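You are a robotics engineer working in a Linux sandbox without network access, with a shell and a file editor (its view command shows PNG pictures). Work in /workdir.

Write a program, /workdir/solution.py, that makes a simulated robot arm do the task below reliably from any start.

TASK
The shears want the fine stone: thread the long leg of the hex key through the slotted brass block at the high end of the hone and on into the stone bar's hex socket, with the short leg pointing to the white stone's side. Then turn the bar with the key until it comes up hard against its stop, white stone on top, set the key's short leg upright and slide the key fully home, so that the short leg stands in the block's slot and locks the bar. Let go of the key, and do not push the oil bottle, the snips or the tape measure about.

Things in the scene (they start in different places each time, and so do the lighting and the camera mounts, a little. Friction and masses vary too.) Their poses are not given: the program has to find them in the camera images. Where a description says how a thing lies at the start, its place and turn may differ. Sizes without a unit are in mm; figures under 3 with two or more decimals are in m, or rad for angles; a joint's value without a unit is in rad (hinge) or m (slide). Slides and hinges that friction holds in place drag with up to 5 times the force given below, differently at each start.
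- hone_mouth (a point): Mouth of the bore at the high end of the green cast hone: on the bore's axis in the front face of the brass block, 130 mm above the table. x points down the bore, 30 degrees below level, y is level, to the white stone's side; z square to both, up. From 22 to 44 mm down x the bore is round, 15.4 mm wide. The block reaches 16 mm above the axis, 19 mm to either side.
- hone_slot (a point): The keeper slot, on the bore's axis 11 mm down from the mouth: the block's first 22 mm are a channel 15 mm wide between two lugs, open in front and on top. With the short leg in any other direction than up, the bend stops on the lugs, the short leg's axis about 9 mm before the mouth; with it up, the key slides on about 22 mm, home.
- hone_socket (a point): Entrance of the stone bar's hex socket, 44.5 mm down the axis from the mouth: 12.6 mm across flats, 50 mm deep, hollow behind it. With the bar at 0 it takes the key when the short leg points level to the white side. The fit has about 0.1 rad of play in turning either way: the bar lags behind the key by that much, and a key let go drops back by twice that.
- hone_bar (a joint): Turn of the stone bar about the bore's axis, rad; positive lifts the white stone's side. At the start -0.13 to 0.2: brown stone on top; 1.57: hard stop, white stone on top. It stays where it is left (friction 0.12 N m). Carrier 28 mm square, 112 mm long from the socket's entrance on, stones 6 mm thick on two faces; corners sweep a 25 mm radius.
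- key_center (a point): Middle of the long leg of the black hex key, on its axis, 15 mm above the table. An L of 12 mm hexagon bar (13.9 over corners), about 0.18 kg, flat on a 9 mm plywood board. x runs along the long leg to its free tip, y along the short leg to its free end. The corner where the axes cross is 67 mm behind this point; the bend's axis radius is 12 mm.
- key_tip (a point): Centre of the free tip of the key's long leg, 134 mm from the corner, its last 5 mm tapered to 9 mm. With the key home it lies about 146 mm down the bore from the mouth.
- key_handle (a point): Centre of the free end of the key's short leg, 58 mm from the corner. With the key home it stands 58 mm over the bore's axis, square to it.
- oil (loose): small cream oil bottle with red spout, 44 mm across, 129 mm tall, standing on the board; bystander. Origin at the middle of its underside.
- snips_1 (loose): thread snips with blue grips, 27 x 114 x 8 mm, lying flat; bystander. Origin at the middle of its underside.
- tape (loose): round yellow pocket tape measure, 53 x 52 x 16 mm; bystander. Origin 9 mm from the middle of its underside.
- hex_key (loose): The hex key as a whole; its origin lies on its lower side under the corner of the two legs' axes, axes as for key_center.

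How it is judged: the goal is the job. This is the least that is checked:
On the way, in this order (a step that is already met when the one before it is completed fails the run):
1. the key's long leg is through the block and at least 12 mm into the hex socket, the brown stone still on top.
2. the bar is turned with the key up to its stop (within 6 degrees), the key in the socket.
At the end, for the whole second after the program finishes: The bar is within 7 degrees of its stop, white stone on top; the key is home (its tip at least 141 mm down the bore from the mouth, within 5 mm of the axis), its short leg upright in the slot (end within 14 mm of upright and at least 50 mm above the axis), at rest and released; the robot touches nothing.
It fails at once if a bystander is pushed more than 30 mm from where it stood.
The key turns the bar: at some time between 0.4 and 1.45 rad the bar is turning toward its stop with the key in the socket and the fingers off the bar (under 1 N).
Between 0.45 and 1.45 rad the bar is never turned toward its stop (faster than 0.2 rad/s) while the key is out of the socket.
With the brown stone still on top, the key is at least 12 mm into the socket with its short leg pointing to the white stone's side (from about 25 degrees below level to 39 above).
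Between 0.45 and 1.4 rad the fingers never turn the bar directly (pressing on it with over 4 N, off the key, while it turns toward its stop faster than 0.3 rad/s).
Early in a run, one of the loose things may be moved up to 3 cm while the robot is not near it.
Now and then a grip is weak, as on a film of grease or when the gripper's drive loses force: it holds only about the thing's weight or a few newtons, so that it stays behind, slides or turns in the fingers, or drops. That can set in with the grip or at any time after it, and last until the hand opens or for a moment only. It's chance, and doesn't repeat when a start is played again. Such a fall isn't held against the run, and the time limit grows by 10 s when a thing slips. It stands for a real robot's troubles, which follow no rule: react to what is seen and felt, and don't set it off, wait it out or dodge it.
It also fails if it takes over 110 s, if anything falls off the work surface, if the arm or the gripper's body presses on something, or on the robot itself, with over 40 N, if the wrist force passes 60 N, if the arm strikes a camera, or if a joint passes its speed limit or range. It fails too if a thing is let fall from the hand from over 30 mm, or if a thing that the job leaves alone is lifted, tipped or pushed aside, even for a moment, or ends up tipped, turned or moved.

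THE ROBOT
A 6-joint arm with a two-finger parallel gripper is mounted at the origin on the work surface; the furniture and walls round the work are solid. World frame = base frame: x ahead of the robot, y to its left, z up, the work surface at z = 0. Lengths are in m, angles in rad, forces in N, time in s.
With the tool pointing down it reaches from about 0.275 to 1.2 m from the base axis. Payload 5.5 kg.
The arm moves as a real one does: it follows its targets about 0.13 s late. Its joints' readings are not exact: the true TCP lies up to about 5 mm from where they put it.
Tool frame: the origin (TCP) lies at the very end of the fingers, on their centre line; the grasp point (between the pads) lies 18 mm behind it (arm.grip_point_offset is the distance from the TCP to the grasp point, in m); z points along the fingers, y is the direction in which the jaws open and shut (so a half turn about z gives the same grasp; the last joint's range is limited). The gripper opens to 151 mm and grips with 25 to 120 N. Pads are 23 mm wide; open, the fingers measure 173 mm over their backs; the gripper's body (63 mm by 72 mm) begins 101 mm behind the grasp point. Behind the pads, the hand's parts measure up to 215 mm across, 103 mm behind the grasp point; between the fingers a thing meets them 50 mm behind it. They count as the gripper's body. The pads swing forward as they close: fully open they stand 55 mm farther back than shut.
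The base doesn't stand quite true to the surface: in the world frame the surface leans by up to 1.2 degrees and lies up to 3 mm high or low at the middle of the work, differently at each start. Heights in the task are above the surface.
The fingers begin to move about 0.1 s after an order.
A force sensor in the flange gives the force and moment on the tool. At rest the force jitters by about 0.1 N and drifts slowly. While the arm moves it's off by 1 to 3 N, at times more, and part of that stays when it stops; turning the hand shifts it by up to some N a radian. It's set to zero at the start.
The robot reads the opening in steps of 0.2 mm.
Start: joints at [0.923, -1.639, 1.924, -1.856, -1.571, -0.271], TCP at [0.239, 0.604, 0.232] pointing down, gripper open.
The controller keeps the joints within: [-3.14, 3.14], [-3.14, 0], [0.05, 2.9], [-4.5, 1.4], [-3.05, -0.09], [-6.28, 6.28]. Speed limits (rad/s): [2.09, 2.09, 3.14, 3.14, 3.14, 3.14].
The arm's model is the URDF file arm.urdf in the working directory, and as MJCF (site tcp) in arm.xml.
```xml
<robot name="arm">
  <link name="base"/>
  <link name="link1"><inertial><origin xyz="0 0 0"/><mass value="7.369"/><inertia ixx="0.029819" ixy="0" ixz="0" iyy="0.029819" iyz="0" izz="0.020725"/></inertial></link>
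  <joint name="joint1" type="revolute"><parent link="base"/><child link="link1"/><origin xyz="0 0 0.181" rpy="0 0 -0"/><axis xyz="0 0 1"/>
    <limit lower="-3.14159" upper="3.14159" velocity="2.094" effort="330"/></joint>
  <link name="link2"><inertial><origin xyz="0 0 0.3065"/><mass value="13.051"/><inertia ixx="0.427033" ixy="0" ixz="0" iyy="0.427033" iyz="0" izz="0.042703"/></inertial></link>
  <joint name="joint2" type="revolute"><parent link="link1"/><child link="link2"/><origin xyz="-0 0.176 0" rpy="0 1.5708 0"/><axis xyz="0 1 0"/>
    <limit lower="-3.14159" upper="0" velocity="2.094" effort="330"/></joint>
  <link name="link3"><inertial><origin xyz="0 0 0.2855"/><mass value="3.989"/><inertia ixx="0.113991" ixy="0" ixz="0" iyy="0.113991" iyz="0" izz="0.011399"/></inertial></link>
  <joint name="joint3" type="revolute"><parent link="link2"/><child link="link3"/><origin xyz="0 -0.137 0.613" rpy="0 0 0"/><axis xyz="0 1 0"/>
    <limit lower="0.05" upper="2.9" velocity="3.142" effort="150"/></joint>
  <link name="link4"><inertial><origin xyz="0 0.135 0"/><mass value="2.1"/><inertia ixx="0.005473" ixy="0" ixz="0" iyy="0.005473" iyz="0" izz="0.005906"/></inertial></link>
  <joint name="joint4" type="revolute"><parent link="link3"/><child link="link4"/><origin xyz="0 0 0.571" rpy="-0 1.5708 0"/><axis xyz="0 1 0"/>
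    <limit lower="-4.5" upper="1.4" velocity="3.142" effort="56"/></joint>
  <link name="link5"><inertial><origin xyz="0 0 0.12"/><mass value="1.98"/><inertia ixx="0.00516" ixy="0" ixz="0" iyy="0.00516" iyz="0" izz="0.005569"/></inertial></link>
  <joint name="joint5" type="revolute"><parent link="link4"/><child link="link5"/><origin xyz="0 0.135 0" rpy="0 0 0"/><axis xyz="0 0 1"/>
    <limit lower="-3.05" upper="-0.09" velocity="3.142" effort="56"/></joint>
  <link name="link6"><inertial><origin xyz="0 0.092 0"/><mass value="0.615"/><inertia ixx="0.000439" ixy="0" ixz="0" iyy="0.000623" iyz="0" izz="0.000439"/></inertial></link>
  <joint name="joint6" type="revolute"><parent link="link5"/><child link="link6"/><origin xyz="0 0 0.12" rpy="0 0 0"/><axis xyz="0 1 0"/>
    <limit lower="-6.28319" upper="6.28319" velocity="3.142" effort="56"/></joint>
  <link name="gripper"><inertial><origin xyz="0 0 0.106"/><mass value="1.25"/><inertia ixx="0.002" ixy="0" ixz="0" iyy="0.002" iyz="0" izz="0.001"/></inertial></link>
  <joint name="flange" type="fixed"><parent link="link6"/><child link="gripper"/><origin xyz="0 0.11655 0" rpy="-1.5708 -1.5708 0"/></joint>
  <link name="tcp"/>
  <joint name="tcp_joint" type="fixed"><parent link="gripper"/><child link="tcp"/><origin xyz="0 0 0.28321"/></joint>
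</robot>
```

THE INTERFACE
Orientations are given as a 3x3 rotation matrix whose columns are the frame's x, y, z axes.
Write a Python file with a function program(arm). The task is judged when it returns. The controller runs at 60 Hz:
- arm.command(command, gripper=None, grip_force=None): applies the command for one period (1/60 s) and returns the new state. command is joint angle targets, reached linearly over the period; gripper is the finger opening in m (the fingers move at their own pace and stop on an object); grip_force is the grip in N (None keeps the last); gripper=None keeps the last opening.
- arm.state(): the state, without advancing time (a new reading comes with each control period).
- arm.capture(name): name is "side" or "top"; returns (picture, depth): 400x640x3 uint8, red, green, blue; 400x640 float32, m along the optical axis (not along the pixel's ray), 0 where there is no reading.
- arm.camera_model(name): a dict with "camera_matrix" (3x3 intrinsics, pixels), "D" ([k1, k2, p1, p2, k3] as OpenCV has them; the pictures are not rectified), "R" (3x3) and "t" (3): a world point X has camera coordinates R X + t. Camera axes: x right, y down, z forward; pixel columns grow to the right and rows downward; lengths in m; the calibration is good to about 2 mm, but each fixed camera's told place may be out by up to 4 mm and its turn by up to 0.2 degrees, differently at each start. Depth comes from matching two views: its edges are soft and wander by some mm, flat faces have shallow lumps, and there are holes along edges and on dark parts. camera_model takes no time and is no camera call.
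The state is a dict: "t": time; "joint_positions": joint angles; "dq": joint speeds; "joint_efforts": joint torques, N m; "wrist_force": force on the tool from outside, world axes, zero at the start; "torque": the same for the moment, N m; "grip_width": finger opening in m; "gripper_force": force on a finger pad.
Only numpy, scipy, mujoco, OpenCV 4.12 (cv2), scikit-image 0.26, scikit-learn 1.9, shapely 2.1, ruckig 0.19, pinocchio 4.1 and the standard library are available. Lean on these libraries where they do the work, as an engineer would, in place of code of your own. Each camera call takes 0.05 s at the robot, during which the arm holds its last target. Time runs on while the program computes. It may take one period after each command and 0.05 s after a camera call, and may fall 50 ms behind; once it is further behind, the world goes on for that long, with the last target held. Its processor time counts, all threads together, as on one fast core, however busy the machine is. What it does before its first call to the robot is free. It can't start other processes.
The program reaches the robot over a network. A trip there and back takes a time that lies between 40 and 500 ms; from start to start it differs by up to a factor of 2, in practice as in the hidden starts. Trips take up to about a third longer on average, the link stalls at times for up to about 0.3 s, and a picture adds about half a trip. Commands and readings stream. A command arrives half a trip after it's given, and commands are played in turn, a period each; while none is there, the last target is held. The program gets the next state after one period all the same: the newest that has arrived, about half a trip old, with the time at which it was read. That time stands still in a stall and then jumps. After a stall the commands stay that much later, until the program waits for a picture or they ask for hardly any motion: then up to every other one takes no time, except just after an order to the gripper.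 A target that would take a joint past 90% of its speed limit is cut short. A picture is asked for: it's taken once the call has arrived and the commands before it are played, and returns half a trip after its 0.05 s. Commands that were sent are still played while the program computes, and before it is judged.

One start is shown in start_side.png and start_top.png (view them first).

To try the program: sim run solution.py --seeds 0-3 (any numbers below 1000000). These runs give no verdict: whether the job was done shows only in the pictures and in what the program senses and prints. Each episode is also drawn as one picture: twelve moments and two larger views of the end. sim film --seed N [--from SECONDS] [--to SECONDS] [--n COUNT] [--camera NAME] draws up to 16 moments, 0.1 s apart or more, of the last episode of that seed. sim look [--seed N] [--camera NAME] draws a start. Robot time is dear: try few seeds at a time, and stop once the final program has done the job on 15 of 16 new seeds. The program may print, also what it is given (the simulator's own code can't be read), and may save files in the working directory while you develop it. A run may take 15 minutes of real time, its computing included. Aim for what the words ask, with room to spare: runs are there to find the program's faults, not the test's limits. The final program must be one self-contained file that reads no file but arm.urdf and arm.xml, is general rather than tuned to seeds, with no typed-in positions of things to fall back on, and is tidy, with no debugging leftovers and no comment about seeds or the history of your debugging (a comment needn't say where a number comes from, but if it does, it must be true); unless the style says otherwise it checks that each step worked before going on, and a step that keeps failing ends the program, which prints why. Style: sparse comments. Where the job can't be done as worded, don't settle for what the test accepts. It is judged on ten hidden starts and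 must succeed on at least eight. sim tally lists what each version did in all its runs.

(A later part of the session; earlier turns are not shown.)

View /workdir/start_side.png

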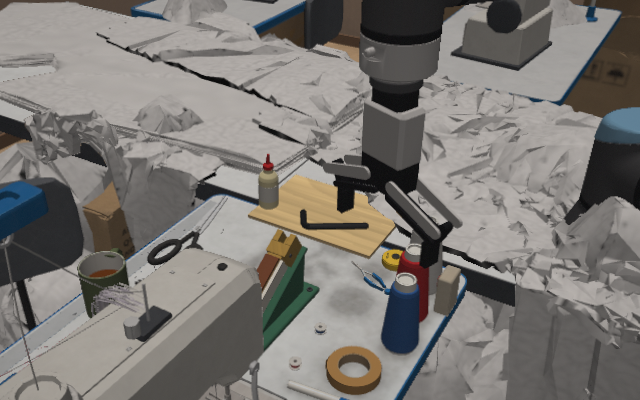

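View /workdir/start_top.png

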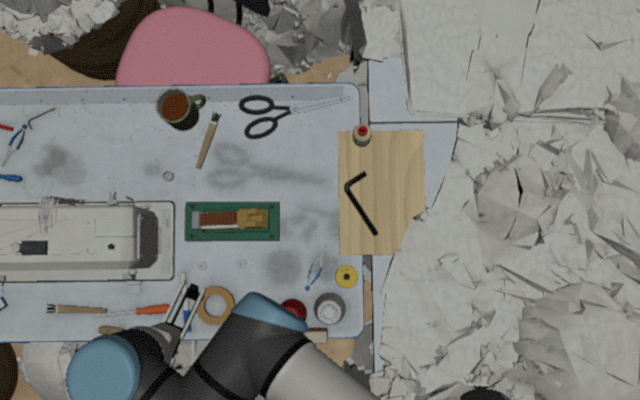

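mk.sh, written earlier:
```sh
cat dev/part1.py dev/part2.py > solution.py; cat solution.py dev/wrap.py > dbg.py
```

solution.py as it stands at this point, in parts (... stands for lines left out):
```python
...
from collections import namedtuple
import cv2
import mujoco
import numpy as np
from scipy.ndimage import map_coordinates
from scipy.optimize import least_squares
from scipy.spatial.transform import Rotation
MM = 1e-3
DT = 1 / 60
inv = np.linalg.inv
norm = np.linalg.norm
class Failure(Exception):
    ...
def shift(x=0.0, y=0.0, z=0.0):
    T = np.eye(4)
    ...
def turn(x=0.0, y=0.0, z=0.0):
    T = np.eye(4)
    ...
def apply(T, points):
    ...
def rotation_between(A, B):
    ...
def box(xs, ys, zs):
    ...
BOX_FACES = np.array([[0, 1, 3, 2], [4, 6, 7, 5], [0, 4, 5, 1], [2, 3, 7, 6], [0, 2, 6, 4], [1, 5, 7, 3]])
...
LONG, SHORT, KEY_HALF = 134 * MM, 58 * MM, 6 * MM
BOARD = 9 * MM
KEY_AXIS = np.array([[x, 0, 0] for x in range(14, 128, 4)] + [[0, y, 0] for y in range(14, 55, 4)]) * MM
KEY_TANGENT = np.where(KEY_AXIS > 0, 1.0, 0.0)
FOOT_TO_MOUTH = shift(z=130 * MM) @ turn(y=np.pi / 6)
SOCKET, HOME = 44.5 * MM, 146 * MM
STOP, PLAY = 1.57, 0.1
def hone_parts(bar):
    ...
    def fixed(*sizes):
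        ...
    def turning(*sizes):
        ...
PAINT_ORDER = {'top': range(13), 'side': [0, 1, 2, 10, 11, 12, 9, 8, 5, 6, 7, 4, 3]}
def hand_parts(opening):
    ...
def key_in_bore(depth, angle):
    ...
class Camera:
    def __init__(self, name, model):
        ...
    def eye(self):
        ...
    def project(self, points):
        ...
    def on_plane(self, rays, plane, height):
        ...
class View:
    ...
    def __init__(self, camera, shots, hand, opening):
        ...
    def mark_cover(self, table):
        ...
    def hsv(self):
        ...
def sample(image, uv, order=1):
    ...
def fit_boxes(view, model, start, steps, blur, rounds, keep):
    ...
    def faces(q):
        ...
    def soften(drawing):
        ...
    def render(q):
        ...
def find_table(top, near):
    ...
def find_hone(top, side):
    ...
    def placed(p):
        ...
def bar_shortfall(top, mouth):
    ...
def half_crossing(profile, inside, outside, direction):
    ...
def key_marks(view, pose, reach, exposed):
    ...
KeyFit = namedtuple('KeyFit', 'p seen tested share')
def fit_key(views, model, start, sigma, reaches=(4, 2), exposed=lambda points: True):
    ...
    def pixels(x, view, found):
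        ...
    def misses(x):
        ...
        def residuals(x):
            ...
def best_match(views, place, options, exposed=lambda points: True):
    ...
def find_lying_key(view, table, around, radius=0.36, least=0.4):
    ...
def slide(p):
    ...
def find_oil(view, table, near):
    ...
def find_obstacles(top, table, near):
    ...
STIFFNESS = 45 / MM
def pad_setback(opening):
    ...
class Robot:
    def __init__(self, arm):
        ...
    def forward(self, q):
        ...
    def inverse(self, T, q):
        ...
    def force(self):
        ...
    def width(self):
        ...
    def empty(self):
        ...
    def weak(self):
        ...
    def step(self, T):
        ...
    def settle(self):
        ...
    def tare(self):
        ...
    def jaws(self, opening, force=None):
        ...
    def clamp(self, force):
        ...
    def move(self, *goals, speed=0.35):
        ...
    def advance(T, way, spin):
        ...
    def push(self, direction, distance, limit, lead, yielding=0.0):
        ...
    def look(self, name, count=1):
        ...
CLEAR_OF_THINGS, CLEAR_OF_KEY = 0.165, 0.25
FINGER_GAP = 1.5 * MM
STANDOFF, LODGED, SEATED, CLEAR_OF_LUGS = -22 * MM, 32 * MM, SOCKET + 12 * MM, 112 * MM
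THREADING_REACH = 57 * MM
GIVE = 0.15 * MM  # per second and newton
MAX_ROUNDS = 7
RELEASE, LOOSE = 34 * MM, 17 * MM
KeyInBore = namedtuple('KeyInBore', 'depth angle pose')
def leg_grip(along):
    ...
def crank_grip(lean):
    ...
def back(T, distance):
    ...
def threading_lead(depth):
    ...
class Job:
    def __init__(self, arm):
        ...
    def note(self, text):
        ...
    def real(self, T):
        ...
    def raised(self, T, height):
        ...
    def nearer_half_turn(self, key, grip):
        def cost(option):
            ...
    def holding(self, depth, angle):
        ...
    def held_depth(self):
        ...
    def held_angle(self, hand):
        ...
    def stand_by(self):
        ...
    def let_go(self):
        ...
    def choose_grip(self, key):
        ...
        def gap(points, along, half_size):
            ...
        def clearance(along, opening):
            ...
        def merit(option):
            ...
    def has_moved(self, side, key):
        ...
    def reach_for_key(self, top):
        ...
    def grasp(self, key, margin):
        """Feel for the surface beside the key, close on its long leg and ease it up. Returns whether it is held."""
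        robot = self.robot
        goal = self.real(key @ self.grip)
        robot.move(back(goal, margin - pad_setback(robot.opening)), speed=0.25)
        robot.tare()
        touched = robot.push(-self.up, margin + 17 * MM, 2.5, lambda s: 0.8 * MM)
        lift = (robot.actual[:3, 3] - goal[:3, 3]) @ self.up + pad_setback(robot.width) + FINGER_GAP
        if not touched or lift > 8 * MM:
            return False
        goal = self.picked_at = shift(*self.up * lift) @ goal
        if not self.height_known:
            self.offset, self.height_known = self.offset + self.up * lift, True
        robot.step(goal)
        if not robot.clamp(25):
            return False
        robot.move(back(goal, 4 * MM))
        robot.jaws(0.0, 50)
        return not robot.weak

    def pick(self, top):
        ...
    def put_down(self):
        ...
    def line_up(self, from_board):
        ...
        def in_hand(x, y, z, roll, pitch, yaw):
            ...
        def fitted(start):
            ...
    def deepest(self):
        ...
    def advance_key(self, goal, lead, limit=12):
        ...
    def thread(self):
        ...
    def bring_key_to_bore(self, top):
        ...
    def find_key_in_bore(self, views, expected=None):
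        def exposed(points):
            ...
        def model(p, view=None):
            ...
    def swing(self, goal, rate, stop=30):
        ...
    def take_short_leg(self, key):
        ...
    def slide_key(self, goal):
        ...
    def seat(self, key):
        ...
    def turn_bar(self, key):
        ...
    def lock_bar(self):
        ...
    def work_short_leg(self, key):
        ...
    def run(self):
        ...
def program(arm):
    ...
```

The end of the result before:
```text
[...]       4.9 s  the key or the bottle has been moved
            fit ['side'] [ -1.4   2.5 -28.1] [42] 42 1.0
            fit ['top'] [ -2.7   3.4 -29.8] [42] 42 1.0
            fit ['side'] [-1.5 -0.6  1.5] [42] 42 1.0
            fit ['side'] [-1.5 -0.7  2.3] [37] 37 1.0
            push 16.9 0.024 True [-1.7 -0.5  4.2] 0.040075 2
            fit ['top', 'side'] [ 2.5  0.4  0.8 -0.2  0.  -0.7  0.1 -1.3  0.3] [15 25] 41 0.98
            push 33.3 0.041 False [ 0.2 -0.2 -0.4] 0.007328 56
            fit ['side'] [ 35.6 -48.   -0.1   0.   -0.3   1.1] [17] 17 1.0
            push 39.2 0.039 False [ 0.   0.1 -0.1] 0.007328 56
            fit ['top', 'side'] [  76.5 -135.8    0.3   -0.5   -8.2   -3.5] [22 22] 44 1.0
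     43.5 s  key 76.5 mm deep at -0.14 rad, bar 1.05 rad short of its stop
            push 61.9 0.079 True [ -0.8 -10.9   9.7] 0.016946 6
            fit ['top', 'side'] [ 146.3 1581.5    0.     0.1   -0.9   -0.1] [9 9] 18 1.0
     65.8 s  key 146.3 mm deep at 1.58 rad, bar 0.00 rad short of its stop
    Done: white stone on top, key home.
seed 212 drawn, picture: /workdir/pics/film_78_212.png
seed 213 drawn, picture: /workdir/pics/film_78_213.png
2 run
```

```bash
cd /workdir && python3 dev/log.py 350528 9.8 16.2 12; echo; python3 dev/log.py 350528 23 26.6 10;echo;  python3 dev/log.py 353528 16.5 17.4 2
```

```text
9.80 [538.  272.3  11.5] [-0.  -0.   0.6] [ 0.3  3.4 -0.2] [ 0.09 -0.05 -0.06] 40.1 0
9.97 [538.  272.3  11.2] [-0.   0.   0.8] [ 0.2  3.9 -0.1] [ 0.09 -0.04 -0.07] 40.1 0
10.18 [538.1 272.3  10.9] [-0.1  0.  -4.1] [ -7.4   3.6 -15.2] [ 0.48 -3.04 -0.24] 40.1 7
10.40 [538.  272.3  13.8] [-0.   0.  -1.3] [ 0.6  3.6 -1. ] [ 0.08 -0.04 -0.07] 40.1 0
10.57 [538.  272.3  14.9] [-0.  -0.  -0.1] [ 0.5  3.3 -0.3] [ 0.09 -0.04 -0.06] 33.0 0
10.80 [537.9 272.3  15. ] [0. 0. 0.] [0.4 3.4 0. ] [ 0.09 -0.04 -0.06] 22.0 0
10.99 [538.  272.4  15. ] [-0.   0.1  0. ] [-1.4  2.9 -6.3] [ 0.36 -0.82 -0.07] 12.8 8
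11.19 [538.1 272.4  15.3] [-0.2  0.1  0.3] [-3.5  2.7 -8.8] [ 0.4  -1.65 -0.06] 11.0 25
11.38 [538.1 272.4  15.3] [-0.1  0.1  0.3] [-3.7  2.9 -9. ] [ 0.39 -1.65 -0.06] 11.0 25
11.59 [538.1 272.4  15.3] [-0.2  0.  -2.6] [-3.8  2.8 -8.8] [ 0.39 -1.65 -0.06] 11.0 25
11.80 [537.7 272.3  16.2] [ 0.2  0.  -2.8] [-0.   3.2  1.7] [ 0.1  -0.06 -0.06] 10.8 25
11.98 [537.8 272.3  18.6] [ 0.1  0.  -0.4] [0.4 3.5 2. ] [ 0.1  -0.01 -0.06] 7.3 56
12.20 [537.8 272.3  18.9] [ 0.1 -0.  -0.1] [0.5 3.5 2. ] [ 0.09 -0.02 -0.06] 7.3 56
12.39 [537.8 272.3  18.9] [ 0.1  0.  -0.1] [0.5 3.5 2.2] [ 0.09 -0.03 -0.06] 7.3 56
12.58 [537.7 272.3  18.9] [ 0.2  0.  -8.2] [0.3 3.5 1.9] [ 0.1  -0.04 -0.06] 7.3 56
12.79 [537.5 272.3  21.2] [  0.3   0.  -42.3] [0.3 3.5 2.8] [ 0.09 -0.01 -0.06] 7.3 56
12.97 [537.  272.3  39.6] [  0.5   0.  -77.1] [-0.2  3.9  3.3] [ 0.1  -0.03 -0.06] 7.3 56
13.19 [536.9 272.7  79.8] [  0.1  -0.  -77.7] [0.5 3.2 4.3] [ 0.11 -0.09 -0.07] 7.3 56
13.39 [536.5 273.  127.8] [ -0.3  -0.  -41.7] [0.1 3.7 0.6] [ 0.03 -0.04 -0.06] 7.3 56
13.59 [536.3 273.3 161.6] [-0.8 -0.3 -8.1] [ 0.6  3.6 -1.1] [ 0.07 -0.04 -0.07] 0.0 0
13.80 [535.8 273.3 169.3] [-2.4 -2.3 -1.6] [0.9 3.5 0.2] [ 0.07 -0.03 -0.07] 0.0 0
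14.00 [534.4 273.9 170. ] [-6.2 -5.8 -3.7] [0.4 3.8 0.5] [ 0.07 -0.02 -0.08] 0.0 0
14.18 [530.8 275.9 171.7] [-11.4  -7.8  -6.1] [1.4 4.9 1.7] [ 0.07 -0.02 -0.08] 0.0 0
14.40 [523.4 280.1 175.3] [-14.8  -4.   -6.7] [2.3 5.4 1.6] [ 0.08 -0.07 -0.07] 0.0 0
14.59 [515.1 284.8 179.3] [-14.1   1.5  -6.2] [ 3.7  5.7 -0. ] [ 0.08 -0.11 -0.06] 0.0 0
14.75 [508.4 288.6 182.5] [-10.4   4.4  -4.9] [5.2 5.6 0.1] [ 0.06 -0.14 -0.04] 0.0 0
15.00 [500.8 292.9 186.2] [-2.8  2.6 -1.6] [6.6 4.3 0.1] [ 0.01 -0.15 -0.  ] 0.0 0
15.19 [498.  294.4 187.5] [-0.4  0.6 -0.3] [6.6 4.7 0.3] [ 0.03 -0.14 -0.01] 0.0 0
15.39 [497.7 294.6 187.7] [-0.2  0.3 -0.1] [7.8 3.4 0.1] [ 0.08 -0.07 -0.  ] 0.0 0
15.57 [498.1 294.5 187.5] [-0.3  0.6 -0.4] [ 8.2  2.2 -0.8] [-0.21 -0.33  0.01] 0.0 0
15.78 [498.6 294.7 186.7] [-0.   0.7 -1.5] [ 8.4  2.5 -0.7] [-0.96 -0.98  0.05] 0.0 0
15.99 [498.6 295.1 186.5] [ 0.6  0.5 -1.6] [7.9 2.4 0.4] [-1.63 -1.59  0.08] 0.0 0
16.12 [497.8 295.  186.7] [ 0.7 -0.2 -1. ] [8.1 2.6 0.1] [-1.86 -1.78  0.08] 0.0 0

23.01 [529.1 283.2  70.6] [-0.4 -0.3 55. ] [-0.4  1.3  0.6] [ 0.07 -0.01 -0.05] 40.1 0
23.18 [529.  282.8  33.7] [ 0.1  0.1 18.4] [-0.3  0.8  1. ] [ 0.07 -0.02 -0.03] 40.1 0
23.35 [529.1 282.7  17.8] [0.3 0.2 2.5] [-0.7  0.8  0.3] [ 0.08 -0.02 -0.03] 40.1 0
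23.52 [529.3 282.7  15.3] [0.1 0.1 0.1] [-0.4  1.3 -0.3] [ 0.06 -0.01 -0.02] 40.1 0
23.68 [529.5 282.8  15.3] [-0.  0.  0.] [-0.4  1.3  0.1] [ 0.06 -0.02 -0.03] 40.1 0
23.84 [529.5 282.7  15.2] [ 0.  -0.   0.4] [-0.1  1.4 -0.2] [ 0.07 -0.01 -0.03] 40.1 0
24.02 [529.4 282.8  15.2] [0.  0.  0.8] [-0.4  1.4 -0.3] [ 0.07 -0.01 -0.03] 40.1 0
24.18 [529.5 282.8  14.8] [-0.  -0.   0.8] [-0.2  1.2 -0.2] [ 0.07 -0.02 -0.03] 40.1 0
24.35 [529.5 282.7  14.3] [ 0.  -0.   0.8] [-0.3  1.3 -0.3] [ 0.07 -0.02 -0.03] 40.1 0
24.52 [529.5 282.8  13.9] [0.  0.  0.7] [ 0.   1.5 -0.2] [ 0.06 -0.02 -0.03] 40.1 0
24.68 [529.5 282.8  13.5] [-0.   0.   0.7] [-0.2  1.5 -0.4] [ 0.07 -0.02 -0.04] 40.1 0
24.83 [529.5 282.7  13.1] [-0.  -0.   0.7] [-0.2  1.6 -0.4] [ 0.06 -0.01 -0.03] 40.1 0
24.99 [529.5 282.8  12.7] [-0.   0.   0.8] [ 0.   1.2 -0.6] [ 0.07 -0.02 -0.02] 40.1 0
25.18 [529.6 282.7  12.2] [-0.  -0.   0.8] [-0.2  1.2 -0.2] [ 0.06 -0.02 -0.03] 40.1 0
25.32 [529.5 282.7  11.9] [ 0.  -0.   0.8] [ 0.1  1.3 -0.2] [ 0.06 -0.02 -0.02] 40.1 0
25.52 [529.5 282.7  11.4] [-0.   0.   0.7] [-0.1  0.9 -0.2] [ 0.06 -0.01 -0.03] 40.1 0
25.68 [529.5 282.7  11. ] [0.  0.  0.8] [-0.1  1.3 -0.1] [ 0.07 -0.02 -0.02] 40.1 0
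25.83 [529.6 282.7  10.7] [-0.  -0.  -4.1] [-2.6 -0.4 -6.7] [ 0.76 -1.03 -0.07] 40.1 3
26.02 [529.7 282.7  10.7] [-0.1 -0.1 -4.2] [ -9.3  -4.3 -21.7] [ 2.57 -3.67 -0.09] 40.1 11
26.18 [529.6 282.8  14. ] [-0.1 -0.  -0.8] [ 0.1  1.  -0.5] [ 0.06  0.01 -0.03] 38.2 0
26.33 [529.6 282.8  14.8] [-0.1 -0.1 -0. ] [-0.1  1.3  0.4] [ 0.06 -0.   -0.02] 30.7 0
26.51 [529.5 282.8  14.8] [ 0.  0. -0.] [-0.5  1.1  0.4] [ 0.06  0.   -0.03] 22.2 0

16.51 [527.7 176.9   9.3] [-0.  -0.   0.8] [-1.4 -0.2 -0.6] [ 0.03 -0.03 -0.02] 40.1 0
16.57 [527.7 176.9   9.1] [-0.   0.   0.7] [-1.   0.1 -0.4] [ 0.02 -0.03 -0.02] 40.1 0
16.60 [527.7 176.9   9. ] [0.  0.  0.7] [-1.1  0.2 -0.1] [ 0.02 -0.03 -0.03] 40.1 0
16.63 [527.7 176.9   8.9] [0.  0.  0.7] [-1.1  0.  -0.3] [ 0.02 -0.03 -0.03] 40.1 0
16.65 [527.7 176.9   8.9] [0.  0.  0.8] [-1.4 -0.   0. ] [ 0.02 -0.04 -0.02] 40.1 0
16.68 [527.7 176.9   8.8] [ 0.  -0.   0.8] [-1.4 -0.1 -0.2] [ 0.02 -0.03 -0.03] 40.1 0
16.73 [527.7 176.9   8.6] [0.  0.  0.7] [-1.4  0.  -0.4] [ 0.03 -0.03 -0.02] 40.1 0
16.75 [527.7 176.9   8.6] [ 0.  -0.   0.8] [-1.4  0.  -0.2] [ 0.02 -0.03 -0.02] 40.1 0
16.77 [527.7 176.9   8.5] [-0.   0.   0.7] [-1.3 -0.1 -0.2] [ 0.02 -0.03 -0.03] 40.1 0
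16.81 [527.7 176.9   8.5] [-0.  -0.   0.8] [-1.3  0.1 -0.5] [ 0.02 -0.03 -0.02] 40.1 0
16.84 [527.7 176.9   8.4] [-0.  -0.   0.8] [-1.  -0.2 -0.5] [ 0.03 -0.03 -0.02] 40.1 0
16.89 [527.8 176.9   8.3] [-0.  -0.   0.8] [-1.7 -0.5 -2.8] [ 0.13 -0.13 -0.02] 40.1 1
16.93 [527.8 176.9   8.2] [ 0.  -0.1 -4.1] [-1.9 -2.1 -5.2] [ 0.66 -0.32  0.  ] 40.1 2
16.96 [527.8 176.9   8.2] [ 0.  -0.1 -4.1] [-2.6 -3.8 -8.9] [ 1.38 -0.57  0.  ] 40.1 4
16.98 [527.8 176.8   8.2] [ 0.  -0.1 -4.1] [ -3.   -5.1 -11.7] [ 1.88 -0.73  0.01] 40.1 5
17.01 [527.8 176.8   8.1] [ 0.  -0.1 -4.2] [ -3.6  -5.9 -13.3] [ 2.27 -0.87  0.01] 40.1 6
17.04 [527.9 176.8   8.2] [ 0.  -0.2 -4.2] [ -3.8  -7.5 -16.1] [ 2.83 -1.05  0.02] 40.1 8
17.10 [527.9 176.8   8.2] [ 0.  -0.1 -4.1] [ -3.2  -6.5 -12.5] [ 2.54 -0.8   0.01] 40.1 6
17.12 [527.7 176.9   8.5] [ 0.   0.  -3.8] [-1.4 -0.3  1. ] [ 0.08 -0.07 -0.02] 40.1 0
17.16 [527.6 176.8   9.5] [ 0.1  0.1 -2.8] [-1.  -0.  -0.2] [ 0.06 -0.04 -0.01] 40.1 0
17.20 [527.7 176.9  10.7] [ 0.  -0.  -1.6] [-1.2 -0.5 -0.2] [ 0.01 -0.02 -0.02] 40.1 0
17.23 [527.8 176.9  11.4] [-0.  -0.1 -0.9] [-1.3 -0.2 -0.5] [ 0.01 -0.02 -0.02] 38.7 0
17.27 [527.8 176.9  11.8] [-0.  -0.1 -0.5] [-1.3 -0.3 -0.2] [ 0.01 -0.02 -0.02] 38.0 0
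17.28 [527.8 176.9  11.9] [-0.  -0.1 -0.4] [-0.9 -0.5 -0. ] [ 0.02 -0.03 -0.01] 37.3 0
17.32 [527.8 176.9  12.1] [-0.  -0.1 -0.2] [-1.  -0.1 -0.1] [ 0.01 -0.02 -0.01] 36.0 0
17.37 [527.8 176.9  12.2] [-0.  -0.1 -0.1] [-1.  -0.5  0.2] [ 0.01 -0.03 -0.01] 33.4 0
17.39 [527.7 176.9  12.3] [-0. -0. -0.] [-1.1 -0.5 -0.1] [ 0.03 -0.02 -0.01] 32.3 0
17.39 [527.7 176.9  12.3] [-0. -0. -0.] [-1.1 -0.5 -0.1] [ 0.03 -0.02 -0.01] 32.3 0
```

```bash
cd /workdir && sed -i 's/2.5, lambda s: 0.8 \* MM)/2.5, lambda s: 0.65 * MM)/' dev/part2.py && sh mk.sh && diff dev/solution_v2.py solution.py; sim run solution.py --seeds 300-305 2>&1 | grep -v drawn
```

```text
222c222,223
<     _, labels, stats, _ = cv2.connectedComponentsWithStats(cv2.inRange(top.hsv(), (55, 70, 25), (90, 255, 255)))
---
>     hsv = top.hsv()
>     _, labels, stats, _ = cv2.connectedComponentsWithStats(cv2.inRange(hsv, (55, 35, 25), (90, 255, 255)))
225a227
>     green &= hsv[..., 1] > 0.68 * np.median(hsv[green, 1])
229c231
<     if abs(max(a, b) - 216) > 20 or abs(min(a, b) - 88) > 20:
---
>     if abs(max(a, b) - 216) > 10 or abs(min(a, b) - 88) > 10:
709c711
<         robot, key = self.robot, None
---
>         robot, key, sightings = self.robot, None, []
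716a719
>                 sightings.append(key[:3, 3])
721a725,726
>             if len(sightings) > 2 and norm(sightings[-1] - sightings[-2]) < 3 * MM:
>                 return key, False
745c750
<         touched = robot.push(-self.up, margin + 17 * MM, 2.5, lambda s: 0.8 * MM)
---
>         touched = robot.push(-self.up, margin + 17 * MM, 2.5, lambda s: 0.65 * MM)
seed 300: ran (75.14 s, 1.96 s of it while the program computed)
  peaks (forces smoothed over 0.04 s; joint_speed as a share of its limit): {'wrist_N': 25.09, 'joint_speed': 0.68}
  printed:
      5.0 s  the key or the bottle has been moved
     49.9 s  key 74.7 mm deep at -0.06 rad, bar 0.93 rad short of its stop
     73.4 s  key 145.8 mm deep at 1.57 rad, bar -0.00 rad short of its stop
    Done: white stone on top, key home.
seed 301: ran (89.95 s, 1.84 s of it while the program computed)
  peaks (forces smoothed over 0.04 s; joint_speed as a share of its limit): {'wrist_N': 19.12, 'joint_speed': 0.65}
  printed:
      4.8 s  the key or the bottle has been moved
     45.4 s  key 74.1 mm deep at -0.24 rad, bar 0.90 rad short of its stop
     65.5 s  key 127.8 mm deep at 1.36 rad, bar 0.24 rad short of its stop
     88.3 s  key 146.1 mm deep at 1.58 rad, bar -0.02 rad short of its stop
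    Done: white stone on top, key home.
seed 302: ran (73.28 s, 1.92 s of it while the program computed)
  peaks (forces smoothed over 0.04 s; joint_speed as a share of its limit): {'wrist_N': 22.19, 'joint_speed': 0.65}
  printed:
      4.8 s  the key or the bottle has been moved
     49.1 s  key 74.5 mm deep at 0.05 rad, bar 0.91 rad short of its stop
     71.6 s  key 147.1 mm deep at 1.57 rad, bar -0.00 rad short of its stop
    Done: white stone on top, key home.
seed 303: ran (89.49 s, 2.55 s of it while the program computed)
  peaks (forces smoothed over 0.04 s; joint_speed as a share of its limit): {'wrist_N': 27.59, 'joint_speed': 0.59}
  printed:
      5.3 s  the key or the bottle has been moved
     23.7 s  the grip on the key did not hold
     28.0 s  key not in the bore, bar 1.05 rad short of its stop
     63.9 s  key 75.5 mm deep at -0.15 rad, bar 1.05 rad short of its stop
     87.7 s  key 146.2 mm deep at 1.57 rad, bar -0.01 rad short of its stop
    Done: white stone on top, key home.
seed 304: ran (83.18 s, 2.57 s of it while the program computed)
  peaks (forces smoothed over 0.04 s; joint_speed as a share of its limit): {'wrist_N': 22.58, 'joint_speed': 0.62}
  printed:
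      5.1 s  the key or the bottle has been moved
     20.4 s  the grip on the key did not hold
     24.7 s  key not in the bore, bar 1.00 rad short of its stop
     59.4 s  key 78.4 mm deep at -0.11 rad, bar 0.97 rad short of its stop
     81.5 s  key 146.7 mm deep at 1.58 rad, bar 0.01 rad short of its stop
    Done: white stone on top, key home.
seed 305: ran (66.65 s, 1.97 s of it while the program computed)
  peaks (forces smoothed over 0.04 s; joint_speed as a share of its limit): {'wrist_N': 22.95, 'joint_speed': 0.58}
  printed:
      4.4 s  the key or the bottle has been moved
     43.1 s  key 75.1 mm deep at -0.19 rad, bar 1.11 rad short of its stop
     65.0 s  key 146.5 mm deep at 1.57 rad, bar -0.01 rad short of its stop
    Done: white stone on top, key home.
6 run
```

```bash
cd /workdir && sim run solution.py --seeds 306-310 2>&1 | grep -v drawn
```

```text
seed 306: ran (73.2 s, 1.76 s of it while the program computed)
  peaks (forces smoothed over 0.04 s; joint_speed as a share of its limit): {'wrist_N': 25.37, 'joint_speed': 0.61}
  printed:
      5.2 s  the key or the bottle has been moved
     48.7 s  key 78.7 mm deep at -0.24 rad, bar 1.15 rad short of its stop
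     71.4 s  key 146.8 mm deep at 1.57 rad, bar 0.00 rad short of its stop
    Done: white stone on top, key home.
seed 307: ran (69.17 s, 1.04 s of it while the program computed)
  peaks (forces smoothed over 0.04 s; joint_speed as a share of its limit): {'wrist_N': 18.87, 'joint_speed': 0.64}
  printed:
     43.6 s  key 78.4 mm deep at -0.15 rad, bar 1.14 rad short of its stop
     67.3 s  key 147.0 mm deep at 1.57 rad, bar 0.03 rad short of its stop
    Done: white stone on top, key home.
seed 308: ran (65.84 s, 1.92 s of it while the program computed)
  peaks (forces smoothed over 0.04 s; joint_speed as a share of its limit): {'wrist_N': 22.61, 'joint_speed': 0.68}
  printed:
      4.3 s  the key or the bottle has been moved
     42.4 s  key 73.1 mm deep at -0.00 rad, bar 0.95 rad short of its stop
     64.2 s  key 147.1 mm deep at 1.57 rad, bar 0.01 rad short of its stop
    Done: white stone on top, key home.
seed 309: ran (71.48 s, 1.86 s of it while the program computed)
  peaks (forces smoothed over 0.04 s; joint_speed as a share of its limit): {'wrist_N': 23.93, 'joint_speed': 0.65}
  printed:
      4.8 s  the key or the bottle has been moved
     47.2 s  key 70.5 mm deep at 0.05 rad, bar 0.87 rad short of its stop
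     69.8 s  key 145.9 mm deep at 1.57 rad, bar 0.01 rad short of its stop
    Done: white stone on top, key home.
seed 310: ran (66.12 s, 1.77 s of it while the program computed)
  peaks (forces smoothed over 0.04 s; joint_speed as a share of its limit): {'wrist_N': 23.99, 'joint_speed': 0.66}
  printed:
      4.4 s  the key or the bottle has been moved
     43.3 s  key 77.0 mm deep at -0.09 rad, bar 0.63 rad short of its stop
     64.5 s  key 146.1 mm deep at 1.57 rad, bar -0.03 rad short of its stop
    Done: white stone on top, key home.
5 run
```

```bash
cd /workdir && sim run solution.py --seeds 311-315 2>&1 | grep -v drawn; ls pics | grep -E '_3[01][0-9]\.png'
```

```text
seed 311: ran (75.46 s, 1.93 s of it while the program computed)
  peaks (forces smoothed over 0.04 s; joint_speed as a share of its limit): {'wrist_N': 22.02, 'joint_speed': 0.68}
  printed:
      4.6 s  the key or the bottle has been moved
     18.6 s  drawing the key out from beside an obstacle
     52.8 s  key 79.0 mm deep at -0.18 rad, bar 1.10 rad short of its stop
     73.9 s  key 146.5 mm deep at 1.58 rad, bar -0.01 rad short of its stop
    Done: white stone on top, key home.
seed 312: ran (79.24 s, 2.02 s of it while the program computed)
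  peaks (forces smoothed over 0.04 s; joint_speed as a share of its limit): {'wrist_N': 39.56, 'joint_speed': 0.64}
  printed:
      4.9 s  the key or the bottle has been moved
     45.1 s  key 76.7 mm deep at 0.07 rad, bar 0.89 rad short of its stop
     60.1 s  key 72.5 mm deep at 1.91 rad, bar 0.03 rad short of its stop
     77.6 s  key 146.3 mm deep at 1.56 rad, bar 0.03 rad short of its stop
    Done: white stone on top, key home.
seed 313: ran (99.42 s, 3.18 s of it while the program computed)
  peaks (forces smoothed over 0.04 s; joint_speed as a share of its limit): {'wrist_N': 24.31, 'joint_speed': 0.66}
  printed:
      4.7 s  the key or the bottle has been moved
     22.1 s  the grip on the key did not hold
     26.0 s  key not in the bore, bar 1.12 rad short of its stop
     36.9 s  the grip on the key did not hold
     41.3 s  key not in the bore, bar 1.12 rad short of its stop
     75.8 s  key 78.6 mm deep at -0.23 rad, bar 1.12 rad short of its stop
     97.8 s  key 146.6 mm deep at 1.57 rad, bar -0.01 rad short of its stop
    Done: white stone on top, key home.
seed 314: ran (94.98 s, 1.88 s of it while the program computed)
  peaks (forces smoothed over 0.04 s; joint_speed as a share of its limit): {'wrist_N': 23.66, 'joint_speed': 0.61}
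  printed:
      4.9 s  the key or the bottle has been moved
     47.5 s  key 72.3 mm deep at 0.05 rad, bar 0.91 rad short of its stop
     70.0 s  key 146.4 mm deep at 1.47 rad, bar 0.14 rad short of its stop
     93.3 s  key 146.0 mm deep at 1.56 rad, bar 0.02 rad short of its stop
    Done: white stone on top, key home.
seed 315: ran (73.69 s, 1.26 s of it while the program computed)
  peaks (forces smoothed over 0.04 s; joint_speed as a share of its limit): {'wrist_N': 21.92, 'joint_speed': 0.6}
  printed:
      8.6 s  the key or the bottle has been moved
     47.9 s  key 79.9 mm deep at -0.05 rad, bar 1.02 rad short of its stop
     71.9 s  key 146.5 mm deep at 1.57 rad, bar 0.01 rad short of its stop
    Done: white stone on top, key home.
5 run
film_84_300.png
film_84_301.png
film_84_302.png
film_84_303.png
film_84_304.png
film_84_305.png
film_89_306.png
film_89_307.png
film_89_308.png
film_89_309.png
film_89_310.png
film_94_311.png
film_94_312.png
film_94_313.png
film_94_314.png
film_94_315.png
```

```bash
cd /workdir && python3 - <<'E'
import cv2,glob,numpy as np
F=sorted(glob.glob('pics/film_*_3[01][0-9].png'),key=lambda f:f[-7:])
T=[];S=[]
for f in F:
    im=cv2.imread(f)
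    t=cv2.resize(im[790:1040,120:420],None,fx=1.5,fy=1.5,interpolation=cv2.INTER_CUBIC); cv2.putText(t,f[-7:-4],(5,22),0,.8,(0,0,255),2); T.append(t)
    s=np.hstack([cv2.resize(im[y+75:y+185,x+105:x+225],None,fx=2,fy=2,interpolation=cv2.INTER_CUBIC) for x,y in((300,0),(900,450))]); cv2.putText(s,f[-7:-4],(5,22),0,.8,(0,0,255),2); S.append(s)
for n,A in(('a',T),('b',S)): cv2.imwrite('dev/%s.png'%n,np.vstack([np.hstack(A[i:i+4]) for i in range(0,16,4)]))
E
sim tally | tail -15
```

View /workdir/dev/a.png

View /workdir/dev/b.png

```text
versions 1-7: 23 runs
version 8, dbg.py: 4 runs, on seeds 4-7; peak wrist force 76 N, highest fall 3 mm, largest shift of a thing to be left alone 1 mm
version 9, dbg.py: 4 runs, on seeds 4-7; peak wrist force 25 N, highest fall 2 mm, largest shift of a thing to be left alone 1 mm
version 10, dbg.py: 6 runs, on seeds 7-12; peak wrist force 28 N, highest fall 2 mm, largest shift of a thing to be left alone 1 mm
version 11, fault.py: 4 runs, on seeds 4,6,10-11; peak wrist force 25 N, highest fall 161 mm, largest shift of a thing to be left alone 1 mm
version 12, fault.py: 3 runs, on seeds 4,6,10; peak wrist force 60 N, highest fall 178 mm, largest shift of a thing to be left alone 8 mm
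version 13, solution.py: 8 runs, on seeds 100-107; peak wrist force 25 N, highest fall 3 mm, largest shift of a thing to be left alone 1 mm
version 14, dbg.py: 4 runs, on seeds 101,105-107; peak wrist force 24 N, highest fall 2 mm, largest shift of a thing to be left alone 1 mm
version 15, dbg.py: 3 runs, on seeds 105-107; peak wrist force 27 N, highest fall 2 mm, largest shift of a thing to be left alone 1 mm
version 16, solution.py: 16 runs, on seeds 200-215; peak wrist force 47 N, highest fall 2 mm, largest shift of a thing to be left alone 1 mm
version 17, dbg.py: 1 runs, on seeds 212; peak wrist force 5 N, highest fall 0 mm, largest shift of a thing to be left alone 1 mm
version 18, dbg.py: 2 runs, on seeds 212-213; peak wrist force 26 N, highest fall 133 mm, largest shift of a thing to be left alone 1 mm
version 19, solution.py as it stands: 16 runs, on seeds 300-315; peak wrist force 40 N, highest fall 14 mm, largest shift of a thing to be left alone 1 mm
```

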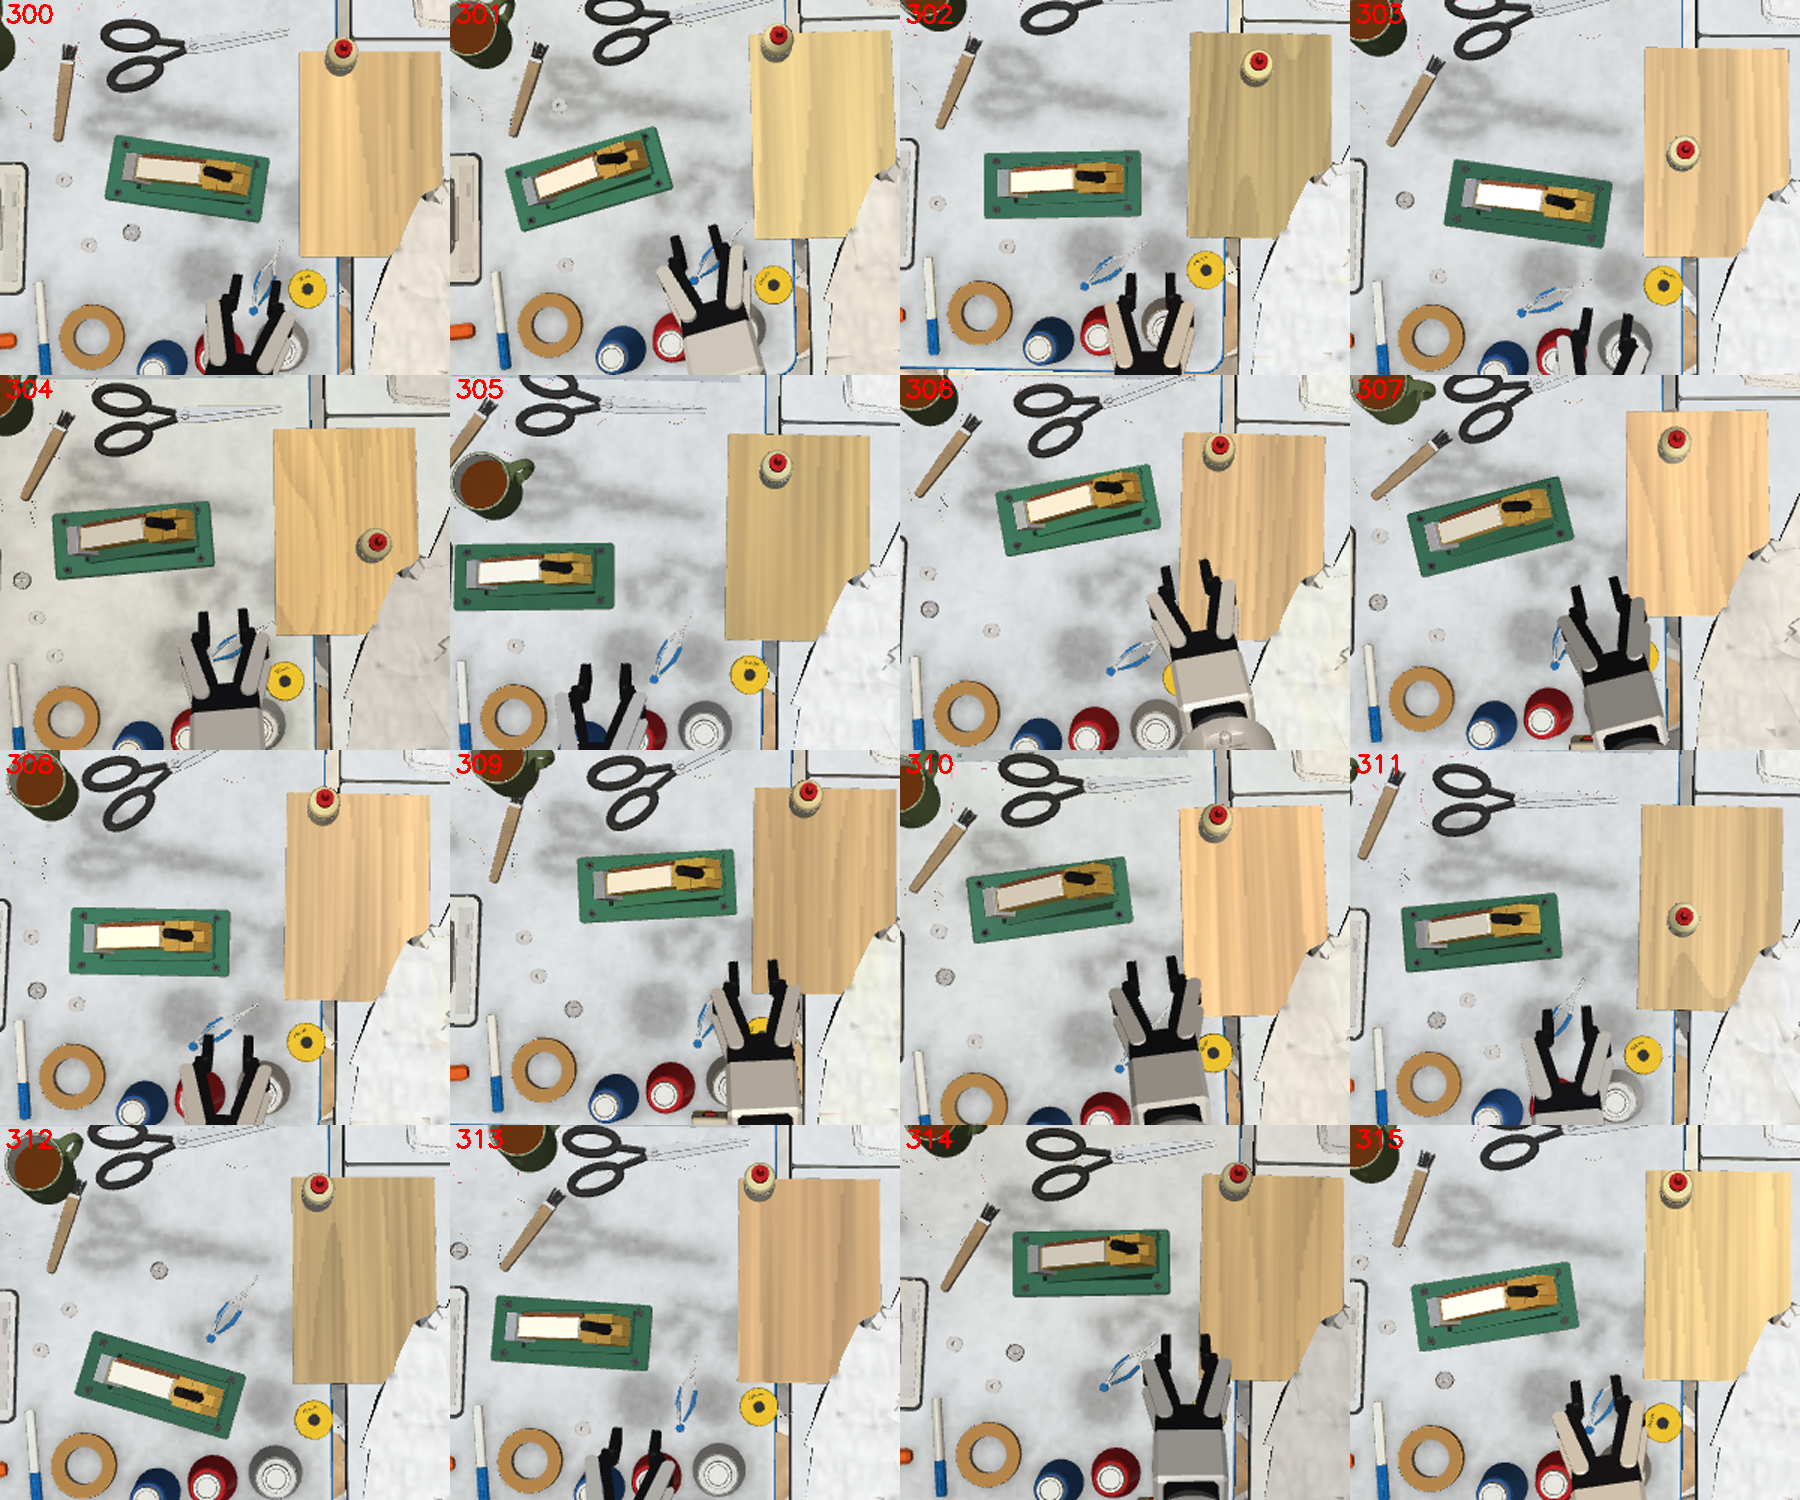

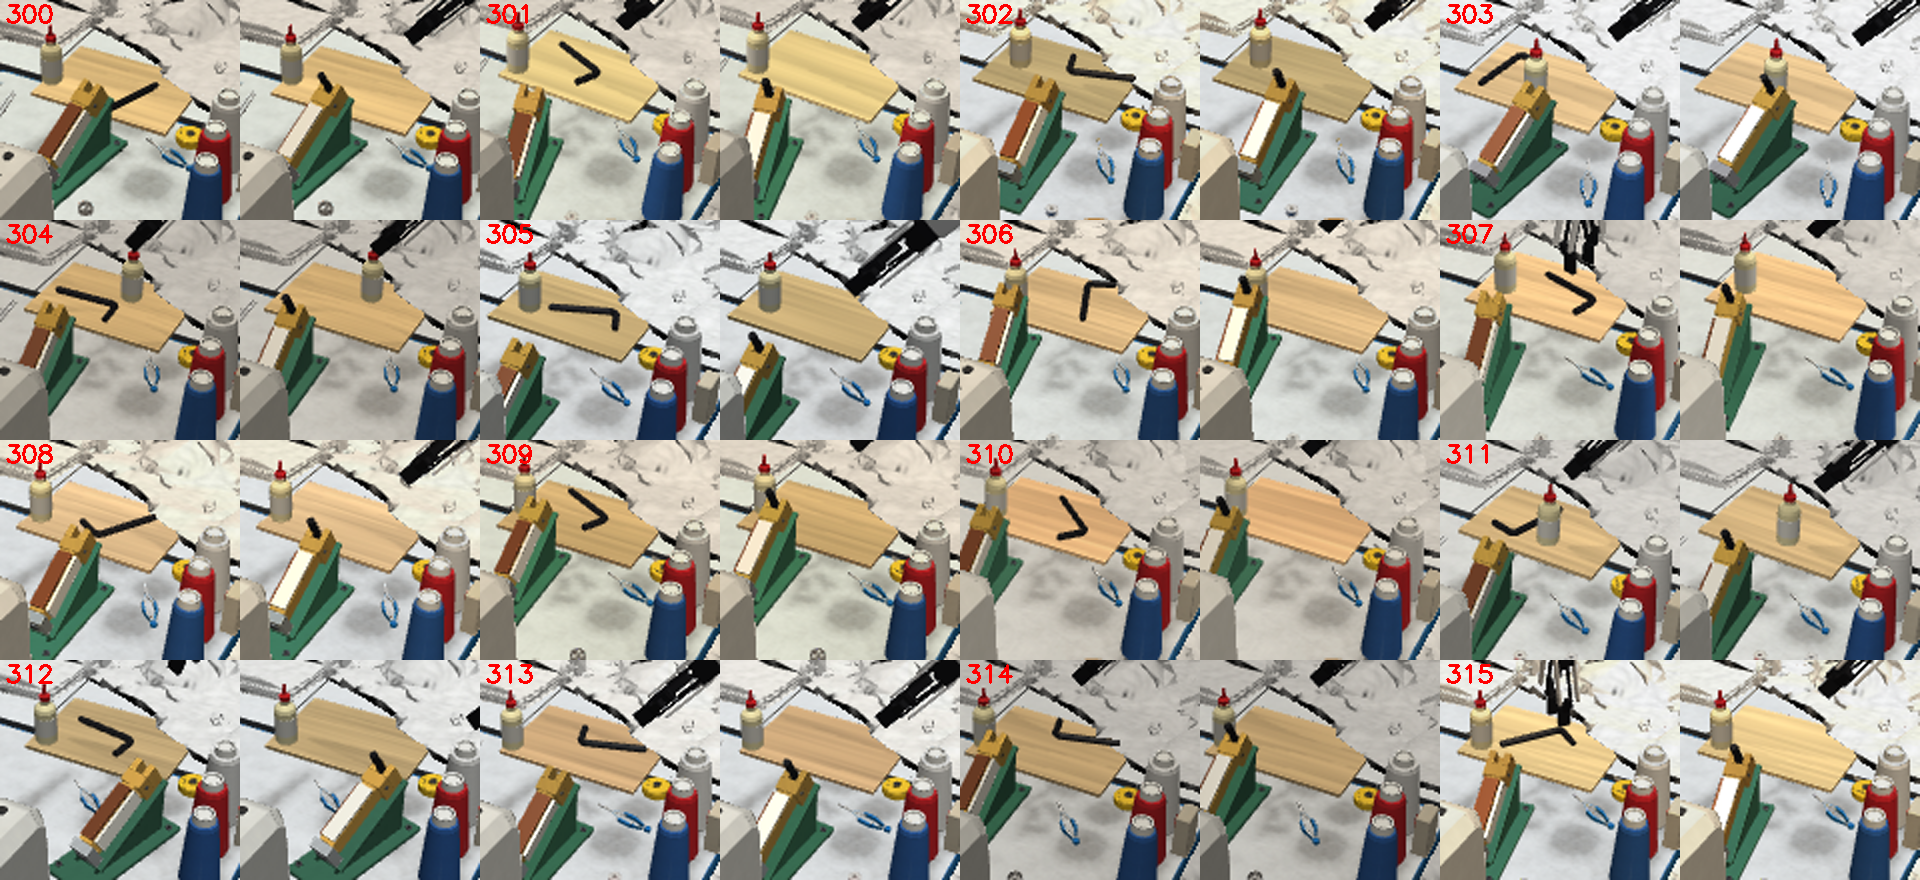

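```bash
cd /workdir && rm -f cap.py probe.py fault.py dbg.py && rm -rf __pycache__ && ls && grep -nE 'open\(|seed|debug|pickle' solution.py; awk 'length>120' solution.py; sim tally | tail -1
```

```text
arm.urdf
arm.xml
dev
mk.sh
pics
solution.py
start_side.png
start_top.png
version 19, solution.py as it stands: 16 runs, on seeds 300-315; peak wrist force 40 N, highest fall 14 mm, largest shift of a thing to be left alone 1 mm
```

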